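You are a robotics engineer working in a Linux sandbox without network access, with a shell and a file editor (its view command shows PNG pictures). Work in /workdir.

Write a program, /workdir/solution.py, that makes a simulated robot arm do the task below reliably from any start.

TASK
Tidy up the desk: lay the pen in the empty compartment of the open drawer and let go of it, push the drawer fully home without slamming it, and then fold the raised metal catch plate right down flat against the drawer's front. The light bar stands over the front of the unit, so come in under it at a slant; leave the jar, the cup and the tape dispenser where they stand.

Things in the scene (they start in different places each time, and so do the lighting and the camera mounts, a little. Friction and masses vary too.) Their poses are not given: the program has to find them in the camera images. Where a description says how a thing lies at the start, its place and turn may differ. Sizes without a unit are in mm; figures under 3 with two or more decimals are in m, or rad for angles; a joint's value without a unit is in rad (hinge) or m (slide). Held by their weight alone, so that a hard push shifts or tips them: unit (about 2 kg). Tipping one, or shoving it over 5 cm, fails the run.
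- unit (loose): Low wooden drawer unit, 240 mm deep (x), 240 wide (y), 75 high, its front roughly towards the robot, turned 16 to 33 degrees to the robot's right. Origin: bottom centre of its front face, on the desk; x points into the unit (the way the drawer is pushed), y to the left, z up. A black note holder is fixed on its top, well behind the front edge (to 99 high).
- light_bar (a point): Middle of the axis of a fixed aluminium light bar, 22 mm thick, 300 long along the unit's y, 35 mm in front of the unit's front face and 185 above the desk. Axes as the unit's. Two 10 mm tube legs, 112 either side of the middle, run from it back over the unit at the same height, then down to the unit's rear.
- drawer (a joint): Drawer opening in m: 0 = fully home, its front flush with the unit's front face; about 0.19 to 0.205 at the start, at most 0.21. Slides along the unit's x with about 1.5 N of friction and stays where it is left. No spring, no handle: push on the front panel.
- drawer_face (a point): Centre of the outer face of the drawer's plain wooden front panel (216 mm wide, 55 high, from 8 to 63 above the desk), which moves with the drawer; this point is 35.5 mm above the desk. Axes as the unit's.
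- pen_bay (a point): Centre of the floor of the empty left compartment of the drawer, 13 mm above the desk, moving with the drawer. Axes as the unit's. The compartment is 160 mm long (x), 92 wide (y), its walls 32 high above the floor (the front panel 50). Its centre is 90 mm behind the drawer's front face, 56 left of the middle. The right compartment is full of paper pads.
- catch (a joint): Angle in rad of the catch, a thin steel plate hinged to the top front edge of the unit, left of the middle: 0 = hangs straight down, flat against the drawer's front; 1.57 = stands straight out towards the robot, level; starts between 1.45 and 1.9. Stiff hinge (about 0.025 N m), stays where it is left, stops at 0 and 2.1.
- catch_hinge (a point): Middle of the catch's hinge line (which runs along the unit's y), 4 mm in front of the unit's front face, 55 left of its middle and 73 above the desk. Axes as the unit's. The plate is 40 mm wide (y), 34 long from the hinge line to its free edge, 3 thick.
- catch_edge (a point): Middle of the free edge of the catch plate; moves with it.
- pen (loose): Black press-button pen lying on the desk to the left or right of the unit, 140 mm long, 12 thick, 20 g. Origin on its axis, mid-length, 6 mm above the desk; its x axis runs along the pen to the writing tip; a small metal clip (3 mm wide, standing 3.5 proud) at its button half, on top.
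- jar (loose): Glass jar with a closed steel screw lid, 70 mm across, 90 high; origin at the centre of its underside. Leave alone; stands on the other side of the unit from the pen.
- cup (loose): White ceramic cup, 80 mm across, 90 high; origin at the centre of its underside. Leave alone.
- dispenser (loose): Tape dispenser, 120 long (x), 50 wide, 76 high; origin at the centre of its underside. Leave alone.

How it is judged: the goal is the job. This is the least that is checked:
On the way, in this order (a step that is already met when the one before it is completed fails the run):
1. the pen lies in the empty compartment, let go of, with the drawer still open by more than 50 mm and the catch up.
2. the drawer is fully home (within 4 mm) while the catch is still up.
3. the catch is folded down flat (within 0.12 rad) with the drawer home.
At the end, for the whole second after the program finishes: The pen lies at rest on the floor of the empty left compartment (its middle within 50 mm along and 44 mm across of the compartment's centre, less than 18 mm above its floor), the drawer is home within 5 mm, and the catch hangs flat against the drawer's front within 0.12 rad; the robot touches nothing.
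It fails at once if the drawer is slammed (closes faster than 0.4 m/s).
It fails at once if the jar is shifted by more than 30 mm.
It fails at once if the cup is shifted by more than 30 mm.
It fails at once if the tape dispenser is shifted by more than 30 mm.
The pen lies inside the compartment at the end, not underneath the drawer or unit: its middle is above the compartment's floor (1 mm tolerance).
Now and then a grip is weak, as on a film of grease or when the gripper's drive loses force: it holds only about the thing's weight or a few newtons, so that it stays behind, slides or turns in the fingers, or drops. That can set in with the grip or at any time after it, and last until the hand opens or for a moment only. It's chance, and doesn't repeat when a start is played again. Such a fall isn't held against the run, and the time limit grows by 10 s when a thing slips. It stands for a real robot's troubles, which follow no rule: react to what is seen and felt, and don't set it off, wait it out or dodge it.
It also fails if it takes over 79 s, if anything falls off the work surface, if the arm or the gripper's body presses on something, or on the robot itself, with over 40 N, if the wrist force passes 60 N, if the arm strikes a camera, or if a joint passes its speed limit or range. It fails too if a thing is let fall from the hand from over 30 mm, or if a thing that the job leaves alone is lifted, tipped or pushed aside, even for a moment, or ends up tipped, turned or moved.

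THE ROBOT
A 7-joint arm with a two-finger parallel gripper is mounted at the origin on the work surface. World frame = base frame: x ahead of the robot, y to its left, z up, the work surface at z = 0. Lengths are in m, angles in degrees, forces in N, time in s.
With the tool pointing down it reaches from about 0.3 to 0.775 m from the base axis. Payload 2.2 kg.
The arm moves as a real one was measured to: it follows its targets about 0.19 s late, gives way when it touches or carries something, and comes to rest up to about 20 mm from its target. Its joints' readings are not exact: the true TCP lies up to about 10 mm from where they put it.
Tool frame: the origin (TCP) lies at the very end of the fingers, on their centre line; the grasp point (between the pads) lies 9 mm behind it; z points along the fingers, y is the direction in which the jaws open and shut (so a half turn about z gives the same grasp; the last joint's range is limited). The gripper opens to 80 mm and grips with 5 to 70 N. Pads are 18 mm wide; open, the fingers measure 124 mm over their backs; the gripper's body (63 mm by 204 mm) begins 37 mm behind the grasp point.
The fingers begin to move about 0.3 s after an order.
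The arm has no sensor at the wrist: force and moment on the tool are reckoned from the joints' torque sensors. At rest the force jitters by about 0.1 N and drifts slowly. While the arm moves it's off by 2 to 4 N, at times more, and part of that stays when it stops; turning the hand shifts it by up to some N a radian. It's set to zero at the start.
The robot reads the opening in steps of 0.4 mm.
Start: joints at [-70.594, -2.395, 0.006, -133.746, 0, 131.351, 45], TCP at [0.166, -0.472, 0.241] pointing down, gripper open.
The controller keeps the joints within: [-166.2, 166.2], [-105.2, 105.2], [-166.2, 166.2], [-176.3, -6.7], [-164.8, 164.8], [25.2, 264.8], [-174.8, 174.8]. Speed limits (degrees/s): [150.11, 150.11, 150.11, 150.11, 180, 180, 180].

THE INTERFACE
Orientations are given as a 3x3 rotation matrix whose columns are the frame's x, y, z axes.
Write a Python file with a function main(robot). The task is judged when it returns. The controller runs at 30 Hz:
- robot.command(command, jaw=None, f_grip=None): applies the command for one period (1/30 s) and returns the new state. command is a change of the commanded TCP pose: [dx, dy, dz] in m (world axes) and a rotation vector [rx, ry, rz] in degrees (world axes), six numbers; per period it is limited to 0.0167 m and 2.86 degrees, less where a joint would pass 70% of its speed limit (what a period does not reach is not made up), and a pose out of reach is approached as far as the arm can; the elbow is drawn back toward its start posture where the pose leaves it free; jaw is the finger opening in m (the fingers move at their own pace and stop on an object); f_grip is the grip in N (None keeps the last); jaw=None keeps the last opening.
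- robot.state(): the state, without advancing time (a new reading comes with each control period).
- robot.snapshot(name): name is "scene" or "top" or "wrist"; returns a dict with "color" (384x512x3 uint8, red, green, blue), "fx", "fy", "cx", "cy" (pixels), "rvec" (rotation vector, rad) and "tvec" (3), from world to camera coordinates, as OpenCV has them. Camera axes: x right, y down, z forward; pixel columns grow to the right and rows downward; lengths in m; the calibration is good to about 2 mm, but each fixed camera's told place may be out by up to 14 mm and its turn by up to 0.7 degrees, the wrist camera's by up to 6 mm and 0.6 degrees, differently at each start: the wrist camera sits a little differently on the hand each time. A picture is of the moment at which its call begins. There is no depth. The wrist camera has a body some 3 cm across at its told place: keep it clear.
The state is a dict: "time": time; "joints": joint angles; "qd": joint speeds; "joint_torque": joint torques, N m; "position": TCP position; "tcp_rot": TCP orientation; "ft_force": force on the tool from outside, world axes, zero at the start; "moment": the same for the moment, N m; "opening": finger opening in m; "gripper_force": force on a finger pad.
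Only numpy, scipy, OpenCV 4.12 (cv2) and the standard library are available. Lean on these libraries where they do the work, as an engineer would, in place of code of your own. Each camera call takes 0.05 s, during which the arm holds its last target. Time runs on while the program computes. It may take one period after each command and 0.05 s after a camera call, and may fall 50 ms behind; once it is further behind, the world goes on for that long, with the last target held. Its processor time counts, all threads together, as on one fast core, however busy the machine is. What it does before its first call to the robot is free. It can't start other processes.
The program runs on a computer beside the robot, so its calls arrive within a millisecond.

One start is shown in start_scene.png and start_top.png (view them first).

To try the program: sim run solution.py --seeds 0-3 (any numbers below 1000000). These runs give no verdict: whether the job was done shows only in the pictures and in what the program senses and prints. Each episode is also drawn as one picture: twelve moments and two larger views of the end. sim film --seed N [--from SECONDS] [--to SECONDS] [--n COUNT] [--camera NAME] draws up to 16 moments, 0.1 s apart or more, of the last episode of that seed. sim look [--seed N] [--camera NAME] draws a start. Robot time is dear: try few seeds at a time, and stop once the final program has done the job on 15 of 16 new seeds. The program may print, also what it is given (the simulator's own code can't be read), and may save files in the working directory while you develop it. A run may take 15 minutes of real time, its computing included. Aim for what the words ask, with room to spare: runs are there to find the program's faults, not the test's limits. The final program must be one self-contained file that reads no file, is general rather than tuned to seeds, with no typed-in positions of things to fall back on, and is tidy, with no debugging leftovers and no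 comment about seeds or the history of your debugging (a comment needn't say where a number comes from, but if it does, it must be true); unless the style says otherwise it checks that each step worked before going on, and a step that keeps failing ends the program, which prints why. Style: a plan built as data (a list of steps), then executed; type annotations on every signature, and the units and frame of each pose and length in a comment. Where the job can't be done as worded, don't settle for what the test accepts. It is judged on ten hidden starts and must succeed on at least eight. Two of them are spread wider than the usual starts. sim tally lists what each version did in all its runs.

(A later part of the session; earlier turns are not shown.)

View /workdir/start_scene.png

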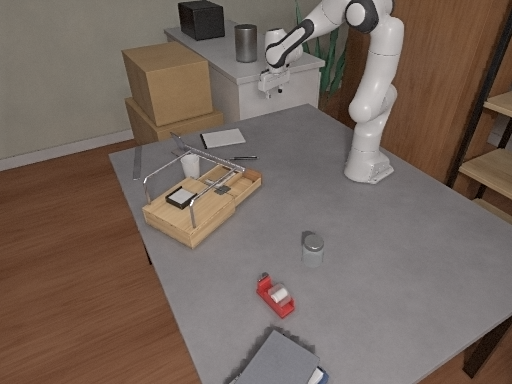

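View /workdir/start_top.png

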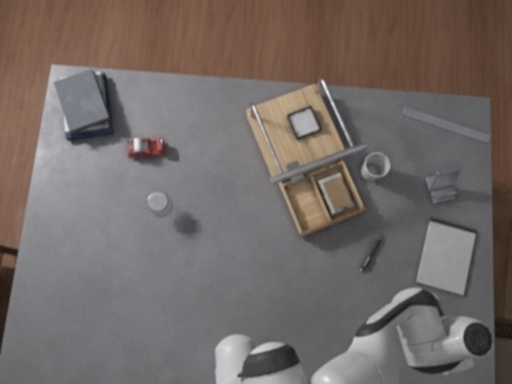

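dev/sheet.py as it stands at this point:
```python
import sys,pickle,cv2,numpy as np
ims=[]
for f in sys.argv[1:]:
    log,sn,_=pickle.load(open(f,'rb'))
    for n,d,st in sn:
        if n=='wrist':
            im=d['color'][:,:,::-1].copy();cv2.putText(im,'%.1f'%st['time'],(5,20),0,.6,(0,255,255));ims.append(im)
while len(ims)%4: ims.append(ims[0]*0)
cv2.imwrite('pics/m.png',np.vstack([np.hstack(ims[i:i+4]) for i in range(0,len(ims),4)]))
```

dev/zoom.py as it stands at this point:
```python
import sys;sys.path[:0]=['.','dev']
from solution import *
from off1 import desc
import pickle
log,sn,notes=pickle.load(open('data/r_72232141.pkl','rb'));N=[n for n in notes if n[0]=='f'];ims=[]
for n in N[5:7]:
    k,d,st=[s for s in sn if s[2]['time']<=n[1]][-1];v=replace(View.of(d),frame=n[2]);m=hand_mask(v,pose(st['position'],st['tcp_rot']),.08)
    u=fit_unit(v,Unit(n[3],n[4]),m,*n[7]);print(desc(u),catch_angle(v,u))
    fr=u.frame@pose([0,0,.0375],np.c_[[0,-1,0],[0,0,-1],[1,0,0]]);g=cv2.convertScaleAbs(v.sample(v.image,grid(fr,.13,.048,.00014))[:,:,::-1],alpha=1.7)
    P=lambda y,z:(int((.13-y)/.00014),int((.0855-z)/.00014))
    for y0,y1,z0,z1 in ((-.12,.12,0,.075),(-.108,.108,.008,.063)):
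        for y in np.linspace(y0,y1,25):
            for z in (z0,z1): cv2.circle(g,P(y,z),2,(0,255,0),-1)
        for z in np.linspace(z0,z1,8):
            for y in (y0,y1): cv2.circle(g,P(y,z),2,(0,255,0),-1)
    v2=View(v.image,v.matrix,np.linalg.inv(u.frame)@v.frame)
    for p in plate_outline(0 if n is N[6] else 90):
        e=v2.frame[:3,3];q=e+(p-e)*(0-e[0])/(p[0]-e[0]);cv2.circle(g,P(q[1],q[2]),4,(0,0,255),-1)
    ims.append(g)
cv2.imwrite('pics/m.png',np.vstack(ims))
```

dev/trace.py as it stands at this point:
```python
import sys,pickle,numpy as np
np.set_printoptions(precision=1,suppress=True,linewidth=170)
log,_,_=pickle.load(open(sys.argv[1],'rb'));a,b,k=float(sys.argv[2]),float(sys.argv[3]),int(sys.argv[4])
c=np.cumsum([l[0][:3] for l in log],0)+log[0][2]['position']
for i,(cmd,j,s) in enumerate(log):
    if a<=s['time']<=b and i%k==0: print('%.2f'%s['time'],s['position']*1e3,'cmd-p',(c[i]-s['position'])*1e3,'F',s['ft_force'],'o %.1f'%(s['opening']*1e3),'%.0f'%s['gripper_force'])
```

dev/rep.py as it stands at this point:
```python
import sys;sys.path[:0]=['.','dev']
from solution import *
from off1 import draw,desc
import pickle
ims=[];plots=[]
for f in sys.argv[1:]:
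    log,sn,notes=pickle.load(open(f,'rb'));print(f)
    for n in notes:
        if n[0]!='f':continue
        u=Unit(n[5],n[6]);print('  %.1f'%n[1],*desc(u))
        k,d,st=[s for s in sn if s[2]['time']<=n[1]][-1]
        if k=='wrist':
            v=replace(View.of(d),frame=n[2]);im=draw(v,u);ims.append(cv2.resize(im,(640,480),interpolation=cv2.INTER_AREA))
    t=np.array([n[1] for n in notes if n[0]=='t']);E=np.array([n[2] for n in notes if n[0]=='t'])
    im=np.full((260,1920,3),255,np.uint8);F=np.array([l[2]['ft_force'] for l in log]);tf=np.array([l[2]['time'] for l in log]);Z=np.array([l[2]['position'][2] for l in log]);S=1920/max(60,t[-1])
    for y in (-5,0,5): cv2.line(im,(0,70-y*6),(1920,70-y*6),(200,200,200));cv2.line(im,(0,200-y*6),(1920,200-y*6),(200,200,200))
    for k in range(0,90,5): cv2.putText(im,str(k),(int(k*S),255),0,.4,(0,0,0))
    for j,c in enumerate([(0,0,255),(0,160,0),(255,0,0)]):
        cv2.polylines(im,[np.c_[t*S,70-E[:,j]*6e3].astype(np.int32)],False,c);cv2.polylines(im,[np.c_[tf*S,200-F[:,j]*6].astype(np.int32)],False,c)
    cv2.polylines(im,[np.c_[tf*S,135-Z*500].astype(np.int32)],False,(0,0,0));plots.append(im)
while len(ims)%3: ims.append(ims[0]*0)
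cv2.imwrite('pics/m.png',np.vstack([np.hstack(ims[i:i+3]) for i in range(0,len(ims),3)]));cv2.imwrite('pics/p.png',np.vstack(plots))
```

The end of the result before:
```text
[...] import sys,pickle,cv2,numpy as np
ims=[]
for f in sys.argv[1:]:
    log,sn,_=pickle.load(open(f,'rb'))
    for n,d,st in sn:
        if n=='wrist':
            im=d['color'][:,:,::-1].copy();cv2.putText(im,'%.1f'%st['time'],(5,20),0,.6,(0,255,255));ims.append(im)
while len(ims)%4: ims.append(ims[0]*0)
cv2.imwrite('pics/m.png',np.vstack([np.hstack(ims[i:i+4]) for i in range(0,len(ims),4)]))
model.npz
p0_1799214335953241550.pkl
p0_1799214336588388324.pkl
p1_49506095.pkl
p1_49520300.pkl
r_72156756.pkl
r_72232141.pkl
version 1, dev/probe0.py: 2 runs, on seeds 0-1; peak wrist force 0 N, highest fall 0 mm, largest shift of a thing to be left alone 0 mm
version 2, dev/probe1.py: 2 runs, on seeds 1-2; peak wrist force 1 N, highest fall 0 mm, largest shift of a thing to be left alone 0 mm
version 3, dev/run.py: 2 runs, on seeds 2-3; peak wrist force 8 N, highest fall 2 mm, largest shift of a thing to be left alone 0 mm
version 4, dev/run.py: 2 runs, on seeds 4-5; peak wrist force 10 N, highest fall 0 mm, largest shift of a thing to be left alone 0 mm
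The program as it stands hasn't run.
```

```bash
cd /workdir && python3 dev/sheet.py data/r_72232141.pkl data/r_72156756.pkl && cp pics/m.png pics/a.png && python3 dev/zoom.py
```

View /workdir/pics/a.png

View /workdir/pics/m.png

```text
(array([632.2, 120.7,   7.9]), array([15. , -0.8,  0.9]), np.float64(2.0)) 88.0
(array([633.3, 121. ,   8.2]), array([15. , -1.2,  1. ]), np.float64(2.0)) 15.0
```

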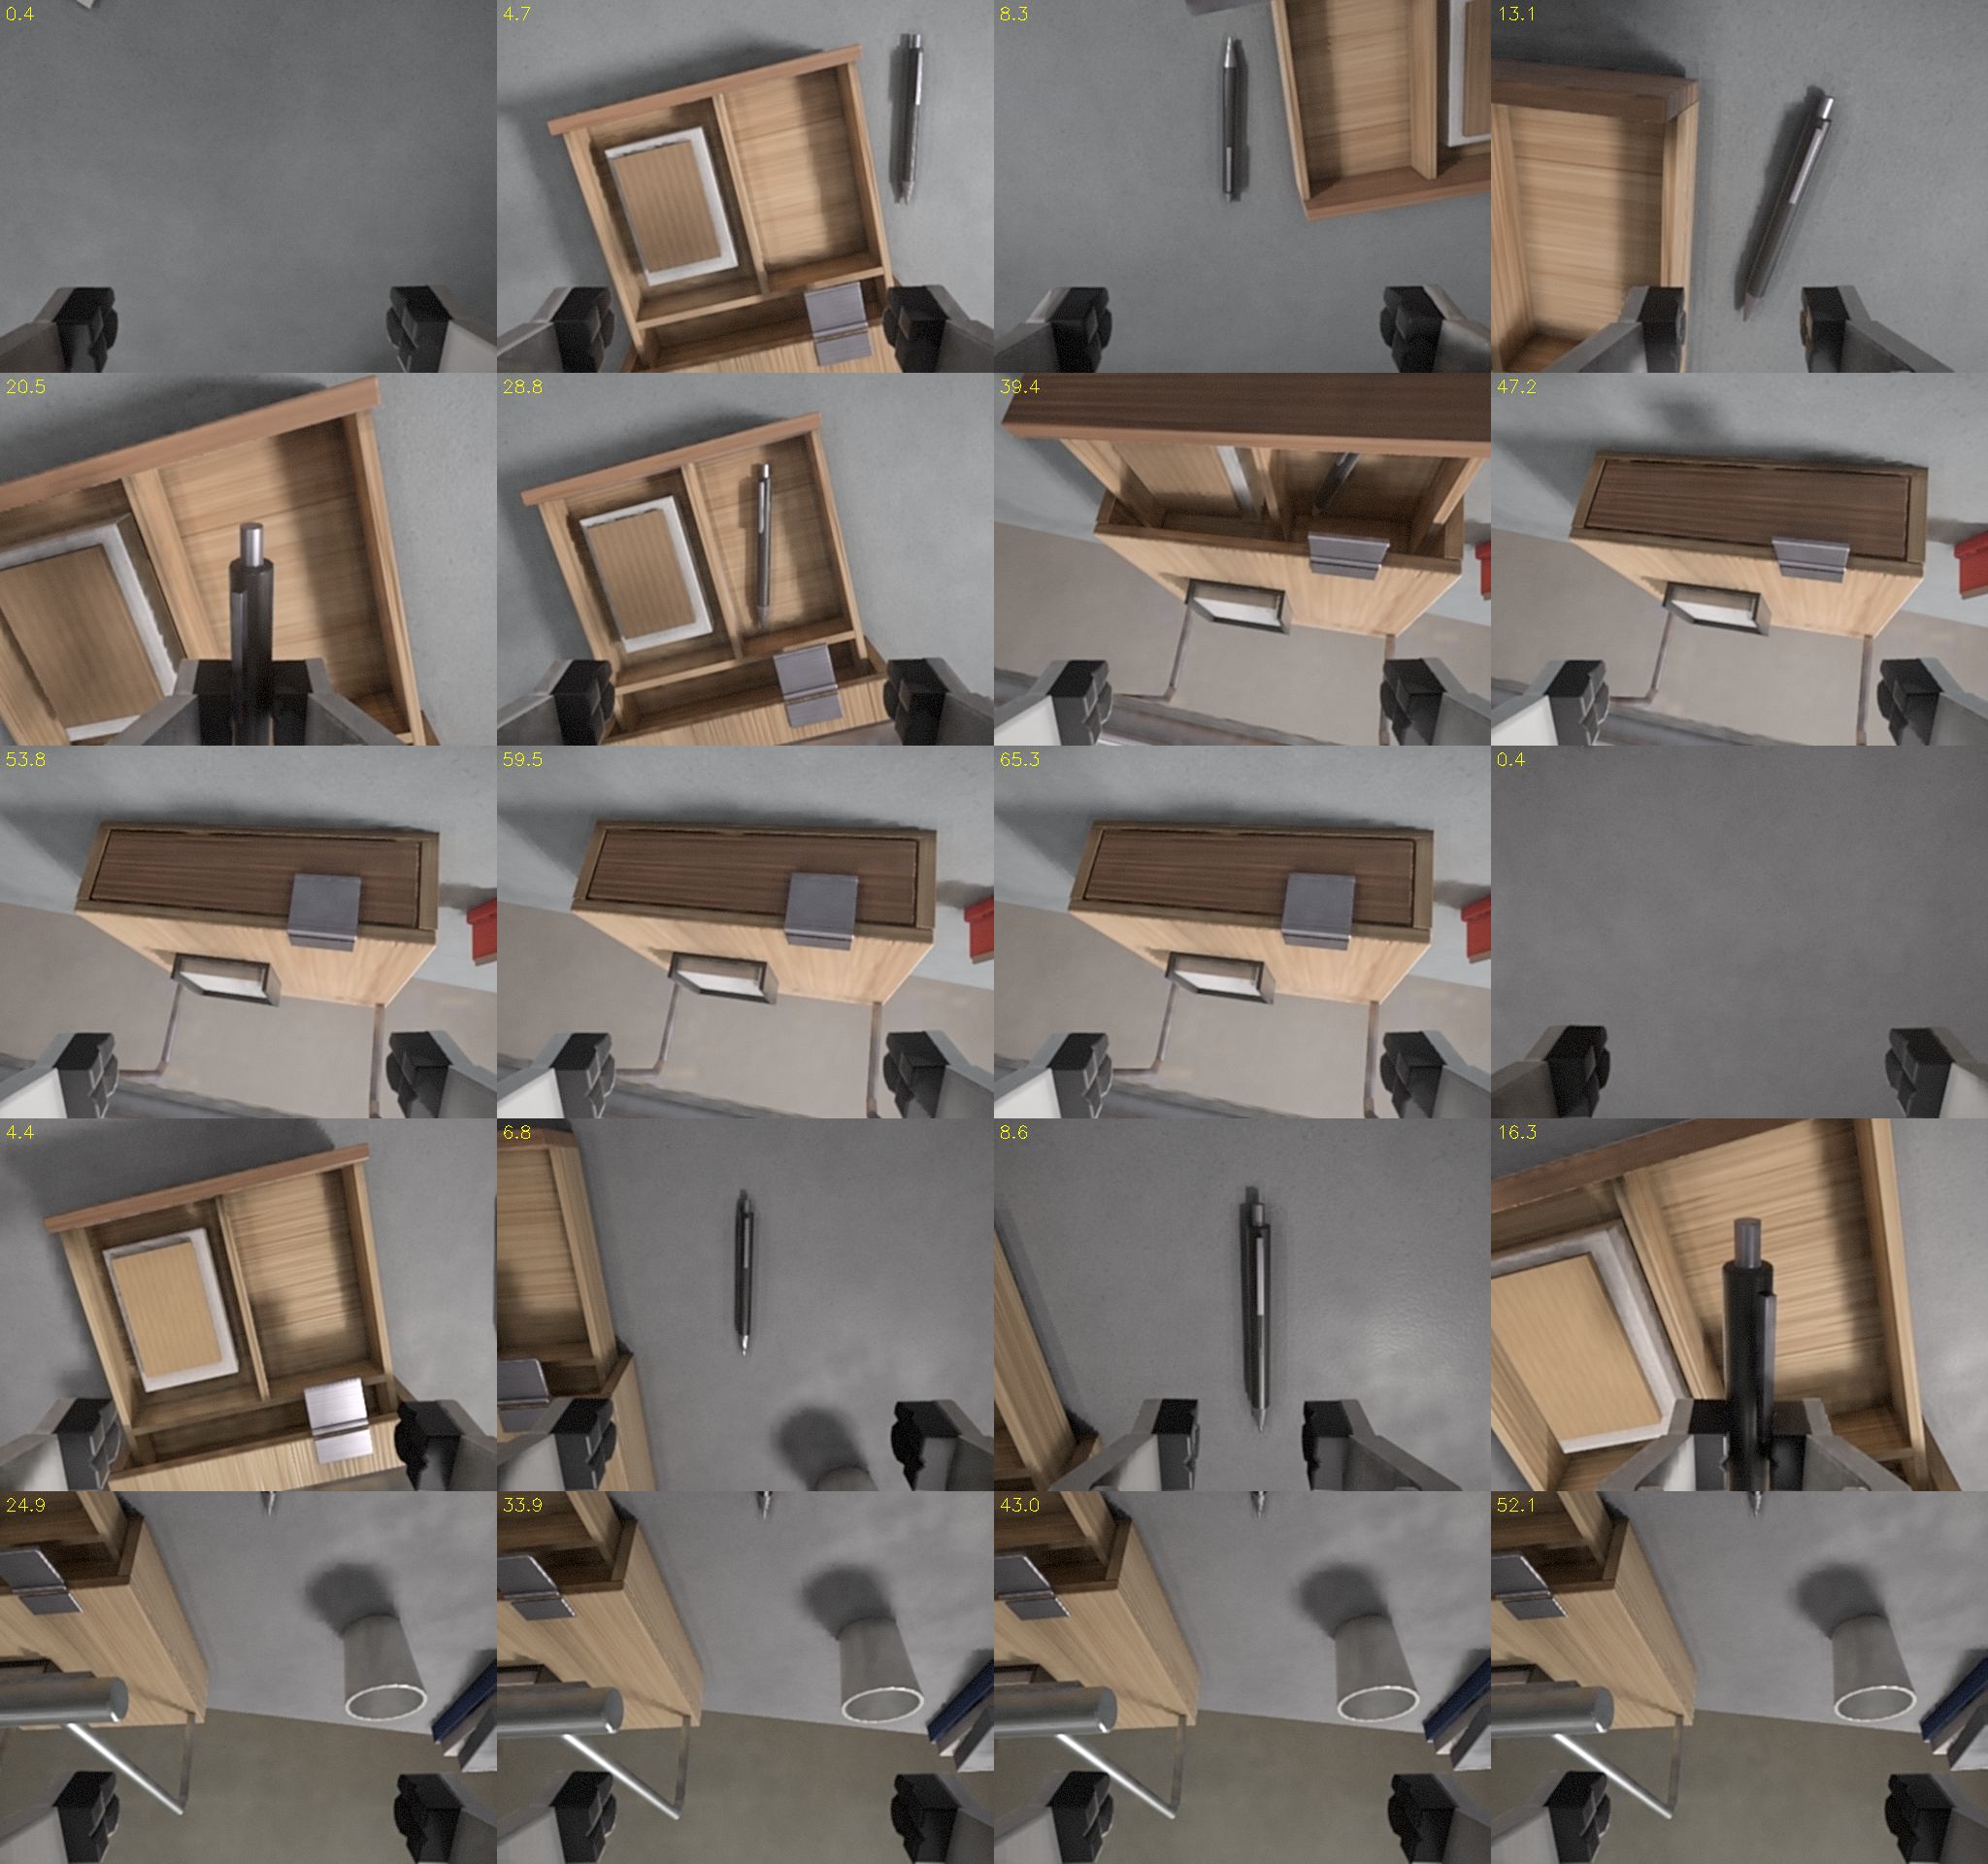

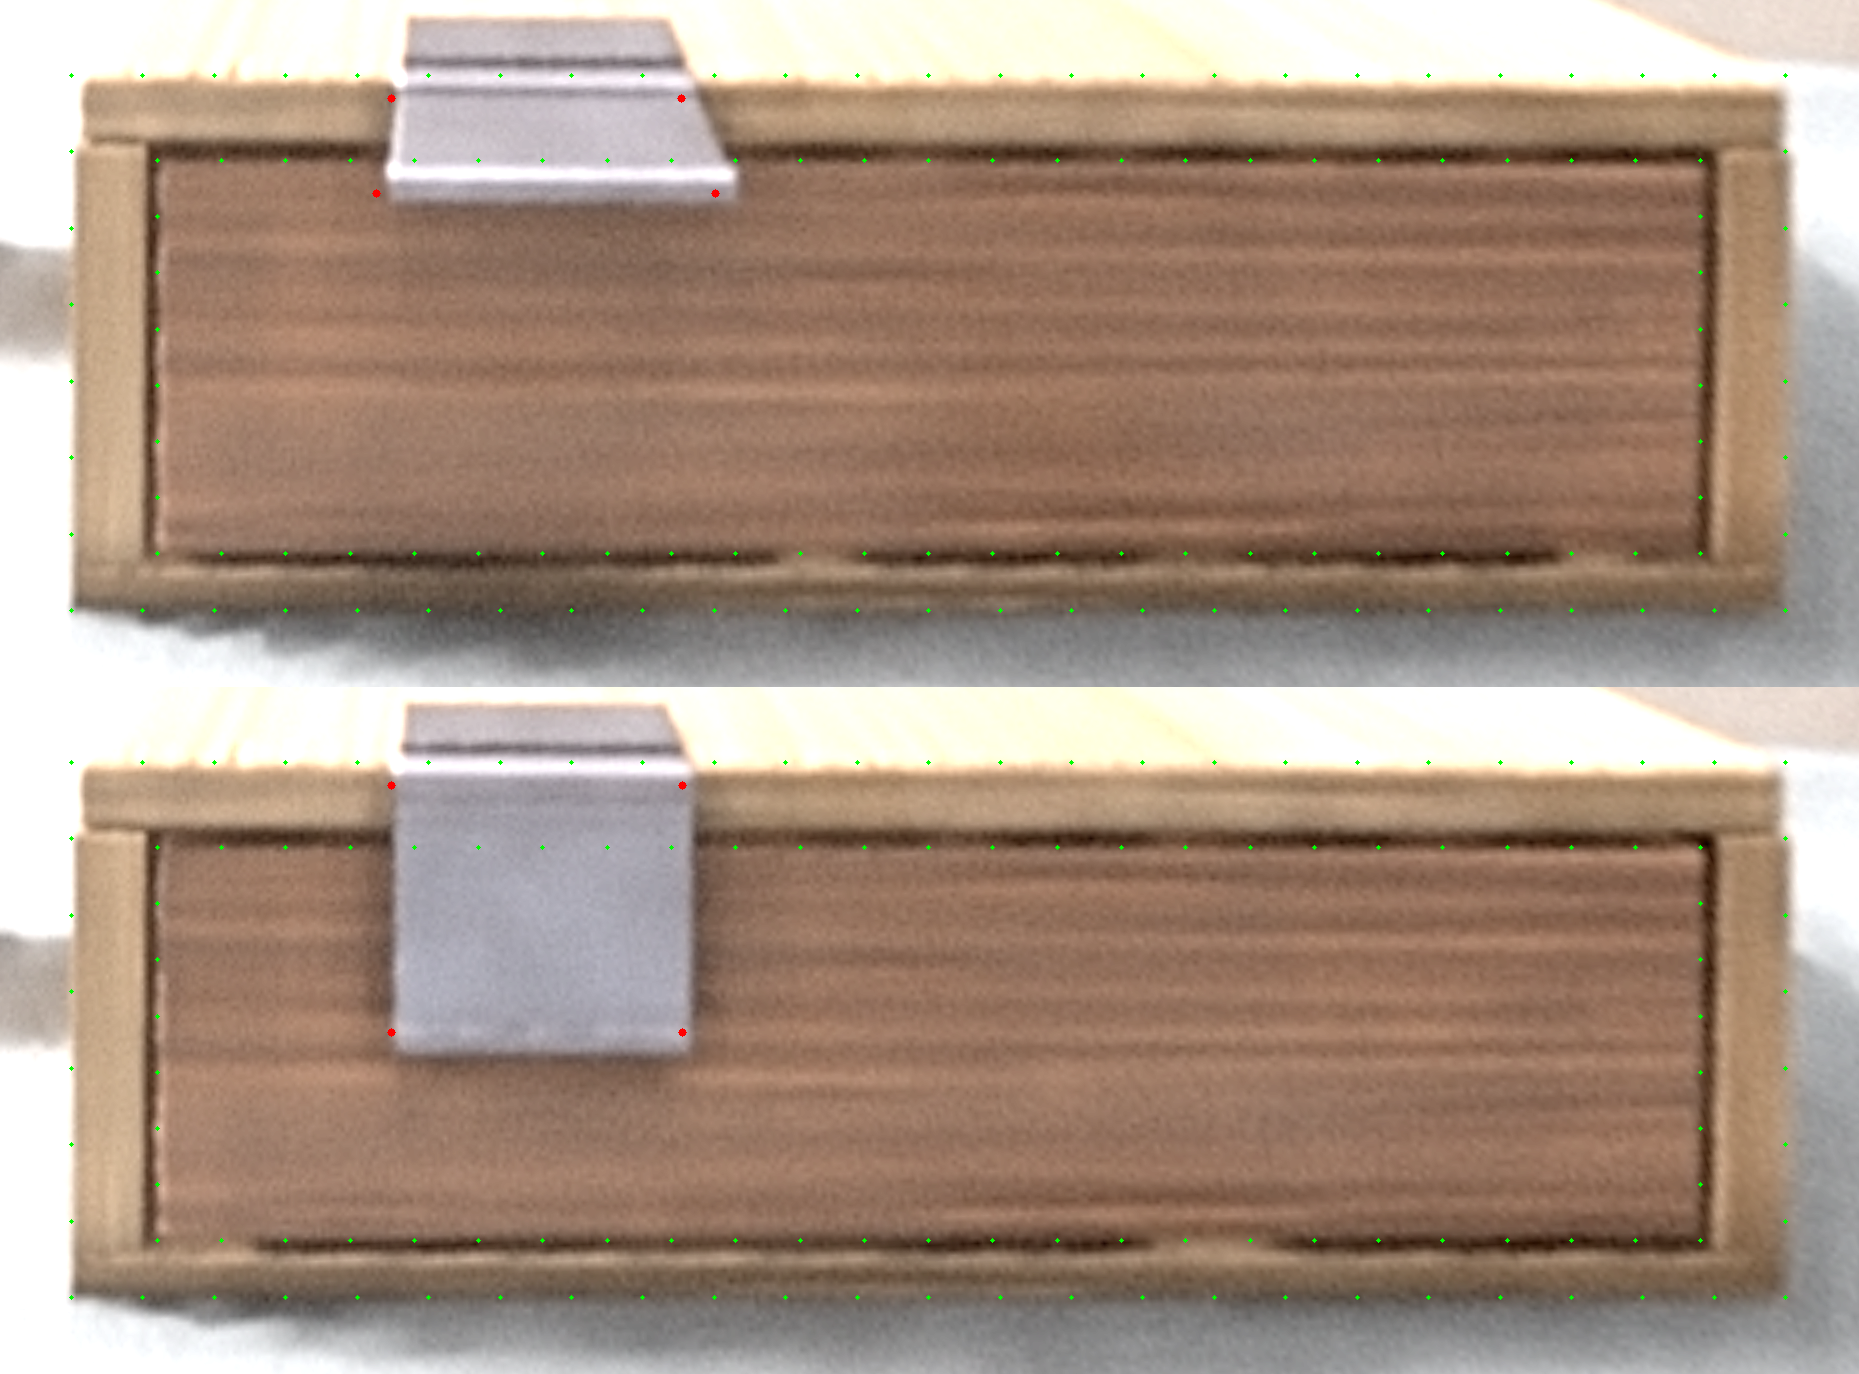

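```bash
cd /workdir && python3 dev/trace.py data/r_72232141.pkl 41.6 46.2 3; echo; python3 dev/trace.py data/r_72232141.pkl 49.5 52.8 4; python3 dev/rep.py data/r_72232141.pkl
```

```text
41.61 [483.8 130.1  60.1] cmd-p [21.2  5.1 -7.8] F [ 2.4  2.7 -1.4] o 80.1 0
41.71 [490.3 131.9  60.6] cmd-p [ 21.3   4.9 -10.3] F [ 1.6  2.6 -2.1] o 80.1 0
41.81 [496.  133.8  60.8] cmd-p [ 22.4   4.4 -13.4] F [ 1.4  3.3 -1.6] o 80.1 1
41.91 [501.2 135.4  60.9] cmd-p [ 24.7   4.8 -13.5] F [-0.4  1.7  0.4] o 80.1 1
42.01 [506.9 137.1  61. ] cmd-p [ 26.7   5.  -13.7] F [-1.8  3.7 -0. ] o 80.1 1
42.11 [513.5 139.2  61.1] cmd-p [ 27.6   4.8 -13.8] F [-1.1  3.7  0.2] o 80.1 1
42.21 [520.7 141.4  61.2] cmd-p [ 27.8   4.4 -14. ] F [0.3 2.4 0.4] o 80.1 1
42.31 [528.  143.6  61.2] cmd-p [ 27.7   3.8 -14.1] F [0.5 3.2 0.2] o 80.1 1
42.41 [535.3 145.8  61.2] cmd-p [ 27.5   3.3 -14.1] F [-0.7  3.7 -0. ] o 80.1 1
42.51 [542.4 148.   61.2] cmd-p [ 27.3   2.7 -14.1] F [ 0.3  3.  -0.2] o 80.1 1
42.61 [549.5 150.1  61.3] cmd-p [ 27.2   2.  -14.2] F [-0.6  2.7  0.4] o 80.1 1
42.71 [556.4 152.2  61.3] cmd-p [ 27.2   1.4 -14.3] F [0.3 4.1 0.3] o 80.1 1
42.81 [563.3 154.3  61.4] cmd-p [ 26.9   0.7 -14.4] F [0.5 4.5 0.1] o 80.1 1
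42.91 [570.  156.2  61.4] cmd-p [ 24.7  -0.6 -14.5] F [-0.3  4.5 -0.2] o 80.1 1
43.01 [576.1 158.   61.5] cmd-p [ 20.8  -2.4 -14.7] F [ 0.6  4.5 -0.8] o 80.1 1
43.11 [580.8 159.4  61.5] cmd-p [ 16.7  -4.2 -14.7] F [ 1.2  5.1 -0.7] o 80.1 1
43.21 [583.5 159.9  61.3] cmd-p [ 15.   -4.9 -14.4] F [ 0.2  4.7 -1.3] o 80.1 1
43.31 [584.8 159.7  60.8] cmd-p [ 14.6  -4.9 -13.8] F [-0.5  4.8 -1.6] o 80.1 1
43.41 [585.6 159.4  60.5] cmd-p [ 14.9  -4.6 -13.2] F [-0.7  4.9 -1.3] o 80.1 1
43.51 [586.5 159.5  60.4] cmd-p [ 15.4  -4.6 -12.8] F [-0.6  5.2 -1.2] o 80.1 1
43.61 [587.5 159.8  60.4] cmd-p [ 15.8  -4.9 -12.6] F [-0.5  5.2 -0.4] o 80.1 1
43.71 [588.7 160.1  60.5] cmd-p [ 15.9  -5.2 -12.5] F [-0.9  5.8 -1.3] o 80.1 1
43.81 [589.9 160.5  60.5] cmd-p [ 16.1  -5.5 -12.2] F [-0.2  5.4 -0.9] o 80.1 1
43.91 [591.3 160.7  60.5] cmd-p [ 16.1  -5.7 -12.1] F [ 0.2  4.9 -1.7] o 80.1 1
44.01 [592.6 160.8  60.4] cmd-p [ 16.1  -5.6 -11.7] F [ 0.8  5.4 -1.9] o 80.1 1
44.11 [594.  160.8  60.4] cmd-p [ 16.1  -5.2 -11.5] F [ 0.6  5.4 -2.2] o 80.1 1
44.21 [594.7 161.   60.3] cmd-p [ 17.   -4.9 -11.3] F [-2.   5.2 -1.1] o 80.1 2
44.31 [594.9 161.   60.4] cmd-p [ 18.7  -4.5 -11.1] F [-2.6  5.3 -0.8] o 80.1 2
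44.41 [595.7 161.2  60.4] cmd-p [ 20.   -4.2 -11. ] F [-2.8  5.8 -1.1] o 80.1 2
44.51 [597.2 161.7  60.5] cmd-p [ 20.4  -4.2 -10.9] F [-2.6  5.2 -0.8] o 80.1 2
44.61 [599.  162.2  60.5] cmd-p [ 18.9  -4.8 -10.8] F [-2.3  5.1  0.8] o 80.1 2
44.71 [600.6 162.6  60.6] cmd-p [ 17.5  -5.1 -10.6] F [-2.   5.2 -0.1] o 80.1 2
44.81 [601.5 162.8  60.5] cmd-p [ 16.5  -5.5 -10.4] F [-2.   4.9 -0.1] o 80.1 2
44.91 [601.9 163.   60.5] cmd-p [12.9 -6.6 -8.9] F [-2.7  4.9 -0.1] o 80.1 2
45.01 [601.9 162.9  60.6] cmd-p [ 1.2 -9.  -2.5] F [-2.9  5.1 -0.3] o 80.1 2
45.11 [601.6 162.6  60.7] cmd-p [-8.8 -9.8 -3.3] F [ 1.6  4.5 -1.6] o 80.1 0
45.21 [599.5 159.8  61.2] cmd-p [-22.   -9.6  -4.3] F [ 0.4  4.  -1.1] o 80.1 0
45.31 [592.7 155.3  61. ] cmd-p [-31.9  -8.1  -4.3] F [ 2.7  3.8 -0.8] o 80.1 0
45.41 [580.4 150.2  59.6] cmd-p [-33.1  -4.9  -2.6] F [ 2.6  4.  -1.4] o 80.1 0
45.51 [565.2 146.5  58. ] cmd-p [-25.9  -1.8  -0.1] F [ 2.4  3.5 -0.8] o 80.1 0
45.61 [551.8 144.1  57.3] cmd-p [-14.4   0.9   1.4] F [ 1.3  5.5 -1.5] o 80.1 0
45.71 [543.2 143.   58.1] cmd-p [-5.6  2.1  2.8] F [ 1.2  3.9 -1.4] o 80.1 0
45.81 [539.9 143.   60.6] cmd-p [-2.9  0.4  7.8] F [ 1.   3.5 -1.2] o 80.1 0
45.91 [539.  143.9  65.2] cmd-p [-6.6 -3.  16.6] F [ 0.9  3.4 -1.4] o 80.1 0
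46.01 [538.2 143.8  73.1] cmd-p [-13.1  -6.7  27.3] F [ 1.7  3.8 -3.6] o 80.1 0
46.11 [536.2 141.7  85.6] cmd-p [-19.4  -8.4  34.4] F [ 1.4  4.2 -4.4] o 80.1 0

49.56 [594.8 120.7 102.5] cmd-p [  6.9  -0.6 -16.6] F [ 3.7  4.5 -0.3] o 80.1 0
49.69 [593.6 120.3  99.1] cmd-p [  8.4  -0.7 -17.4] F [2.5 4.3 0.1] o 80.1 0
49.83 [593.1 119.4  95.4] cmd-p [  9.3   0.4 -17.9] F [1.7 4.1 0.6] o 80.1 0
49.96 [593.1 119.6  92.2] cmd-p [ 10.    0.  -19.3] F [1.8 3.5 0.7] o 80.1 0
50.09 [593.7 119.7  88.2] cmd-p [ 10.6  -0.1 -19.5] F [1.9 3.5 0.1] o 80.1 0
50.23 [594.9 120.2  84. ] cmd-p [ 11.   -0.4 -19.2] F [0.9 3.8 0.2] o 80.1 0
50.36 [596.6 120.7  80.3] cmd-p [ 11.3  -0.4 -19.2] F [ 1.4  4.8 -0.9] o 80.1 0
50.49 [598.9 121.2  77. ] cmd-p [ 11.7  -0.1 -19.7] F [ 1.9  4.5 -1.4] o 80.1 1
50.62 [601.2 121.7  73.9] cmd-p [ 11.6   0.1 -19.7] F [ 1.4  4.7 -0.1] o 80.1 1
50.76 [603.3 122.   71.6] cmd-p [ 10.5   0.2 -19. ] F [ 0.4  3.8 -0.4] o 80.1 1
50.89 [604.3 121.9  69. ] cmd-p [ 11.1   0.9 -17.3] F [ 1.7  3.5 -1.5] o 80.1 1
51.02 [605.  121.8  67.4] cmd-p [ 12.4   1.6 -15.6] F [ 1.9  3.3 -1. ] o 80.1 1
51.16 [606.3 122.2  67.2] cmd-p [ 12.6   1.6 -15. ] F [ 2.1  3.6 -1.2] o 80.1 1
51.29 [607.4 122.6  67.1] cmd-p [ 13.3   1.7 -14.3] F [ 0.8  3.8 -0.9] o 80.1 2
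51.42 [607.5 122.6  67. ] cmd-p [ 15.5   2.1 -13.5] F [-1.2  3.2  0.4] o 80.1 2
51.56 [608.1 122.9  67. ] cmd-p [ 10.6  -0.2 -15.1] F [-1.9  2.9 -0. ] o 80.1 2
51.69 [608.3 123.   66.9] cmd-p [-5.  -3.3 -8.5] F [0.4 4.  0.1] o 80.1 1
51.83 [606.3 121.9  66.4] cmd-p [-17.3  -5.5  -7.6] F [ 3.5  3.6 -1.7] o 80.1 0
51.96 [597.6 118.6  64.9] cmd-p [-27.   -6.   -6.9] F [ 4.1  5.8 -0.9] o 80.1 0
52.09 [581.7 114.1  61.3] cmd-p [-21.8  -3.5  -2.6] F [ 2.6  3.5 -1.8] o 80.1 0
52.23 [566.9 110.7  58.7] cmd-p [-8.3  0.   1.5] F [ 1.   4.5 -1.7] o 80.1 0
52.36 [560.1 109.4  59.6] cmd-p [-2.6  3.   7.5] F [ 0.5  3.5 -1.9] o 80.1 0
52.49 [559.5 110.3  66.3] cmd-p [-10.5   4.7  17.7] F [ 2.1  3.7 -2.7] o 80.1 0
52.62 [556.9 113.6  78.5] cmd-p [-21.8   5.8  28.9] F [ 2.1  3.2 -2.4] o 80.1 0
52.76 [549.2 118.5  97.6] cmd-p [-29.4   5.4  34.6] F [ 2.4  4.2 -1.6] o 80.1 0
data/r_72232141.pkl
  0.6 [611.9 104.8  -0. ] [16.8  0.  -0. ] 198.2
  4.7 [625.2  96.1   6.4] [15.8  1.4 -0.7] 194.9
  20.6 [623.6 103.5   6.9] [16.1  0.6 -0.8] 195.3
  28.8 [625.9  97.1   8. ] [16.   0.2 -1.1] 193.8
  39.5 [626.2 119.1   6.7] [15.2 -0.4 -0.2] 109.8
  47.3 [632.8 120.7   7.6] [14.6 -1.1  0.5] 2.0
  53.9 [634.  121.    7.9] [14.6 -1.5  0.6] 2.0
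  59.6 [634.1 121.1   7.8] [14.6 -1.7  0.7] 2.0
  65.3 [634.2 121.2   7.8] [14.6 -1.7  0.7] 2.1
```

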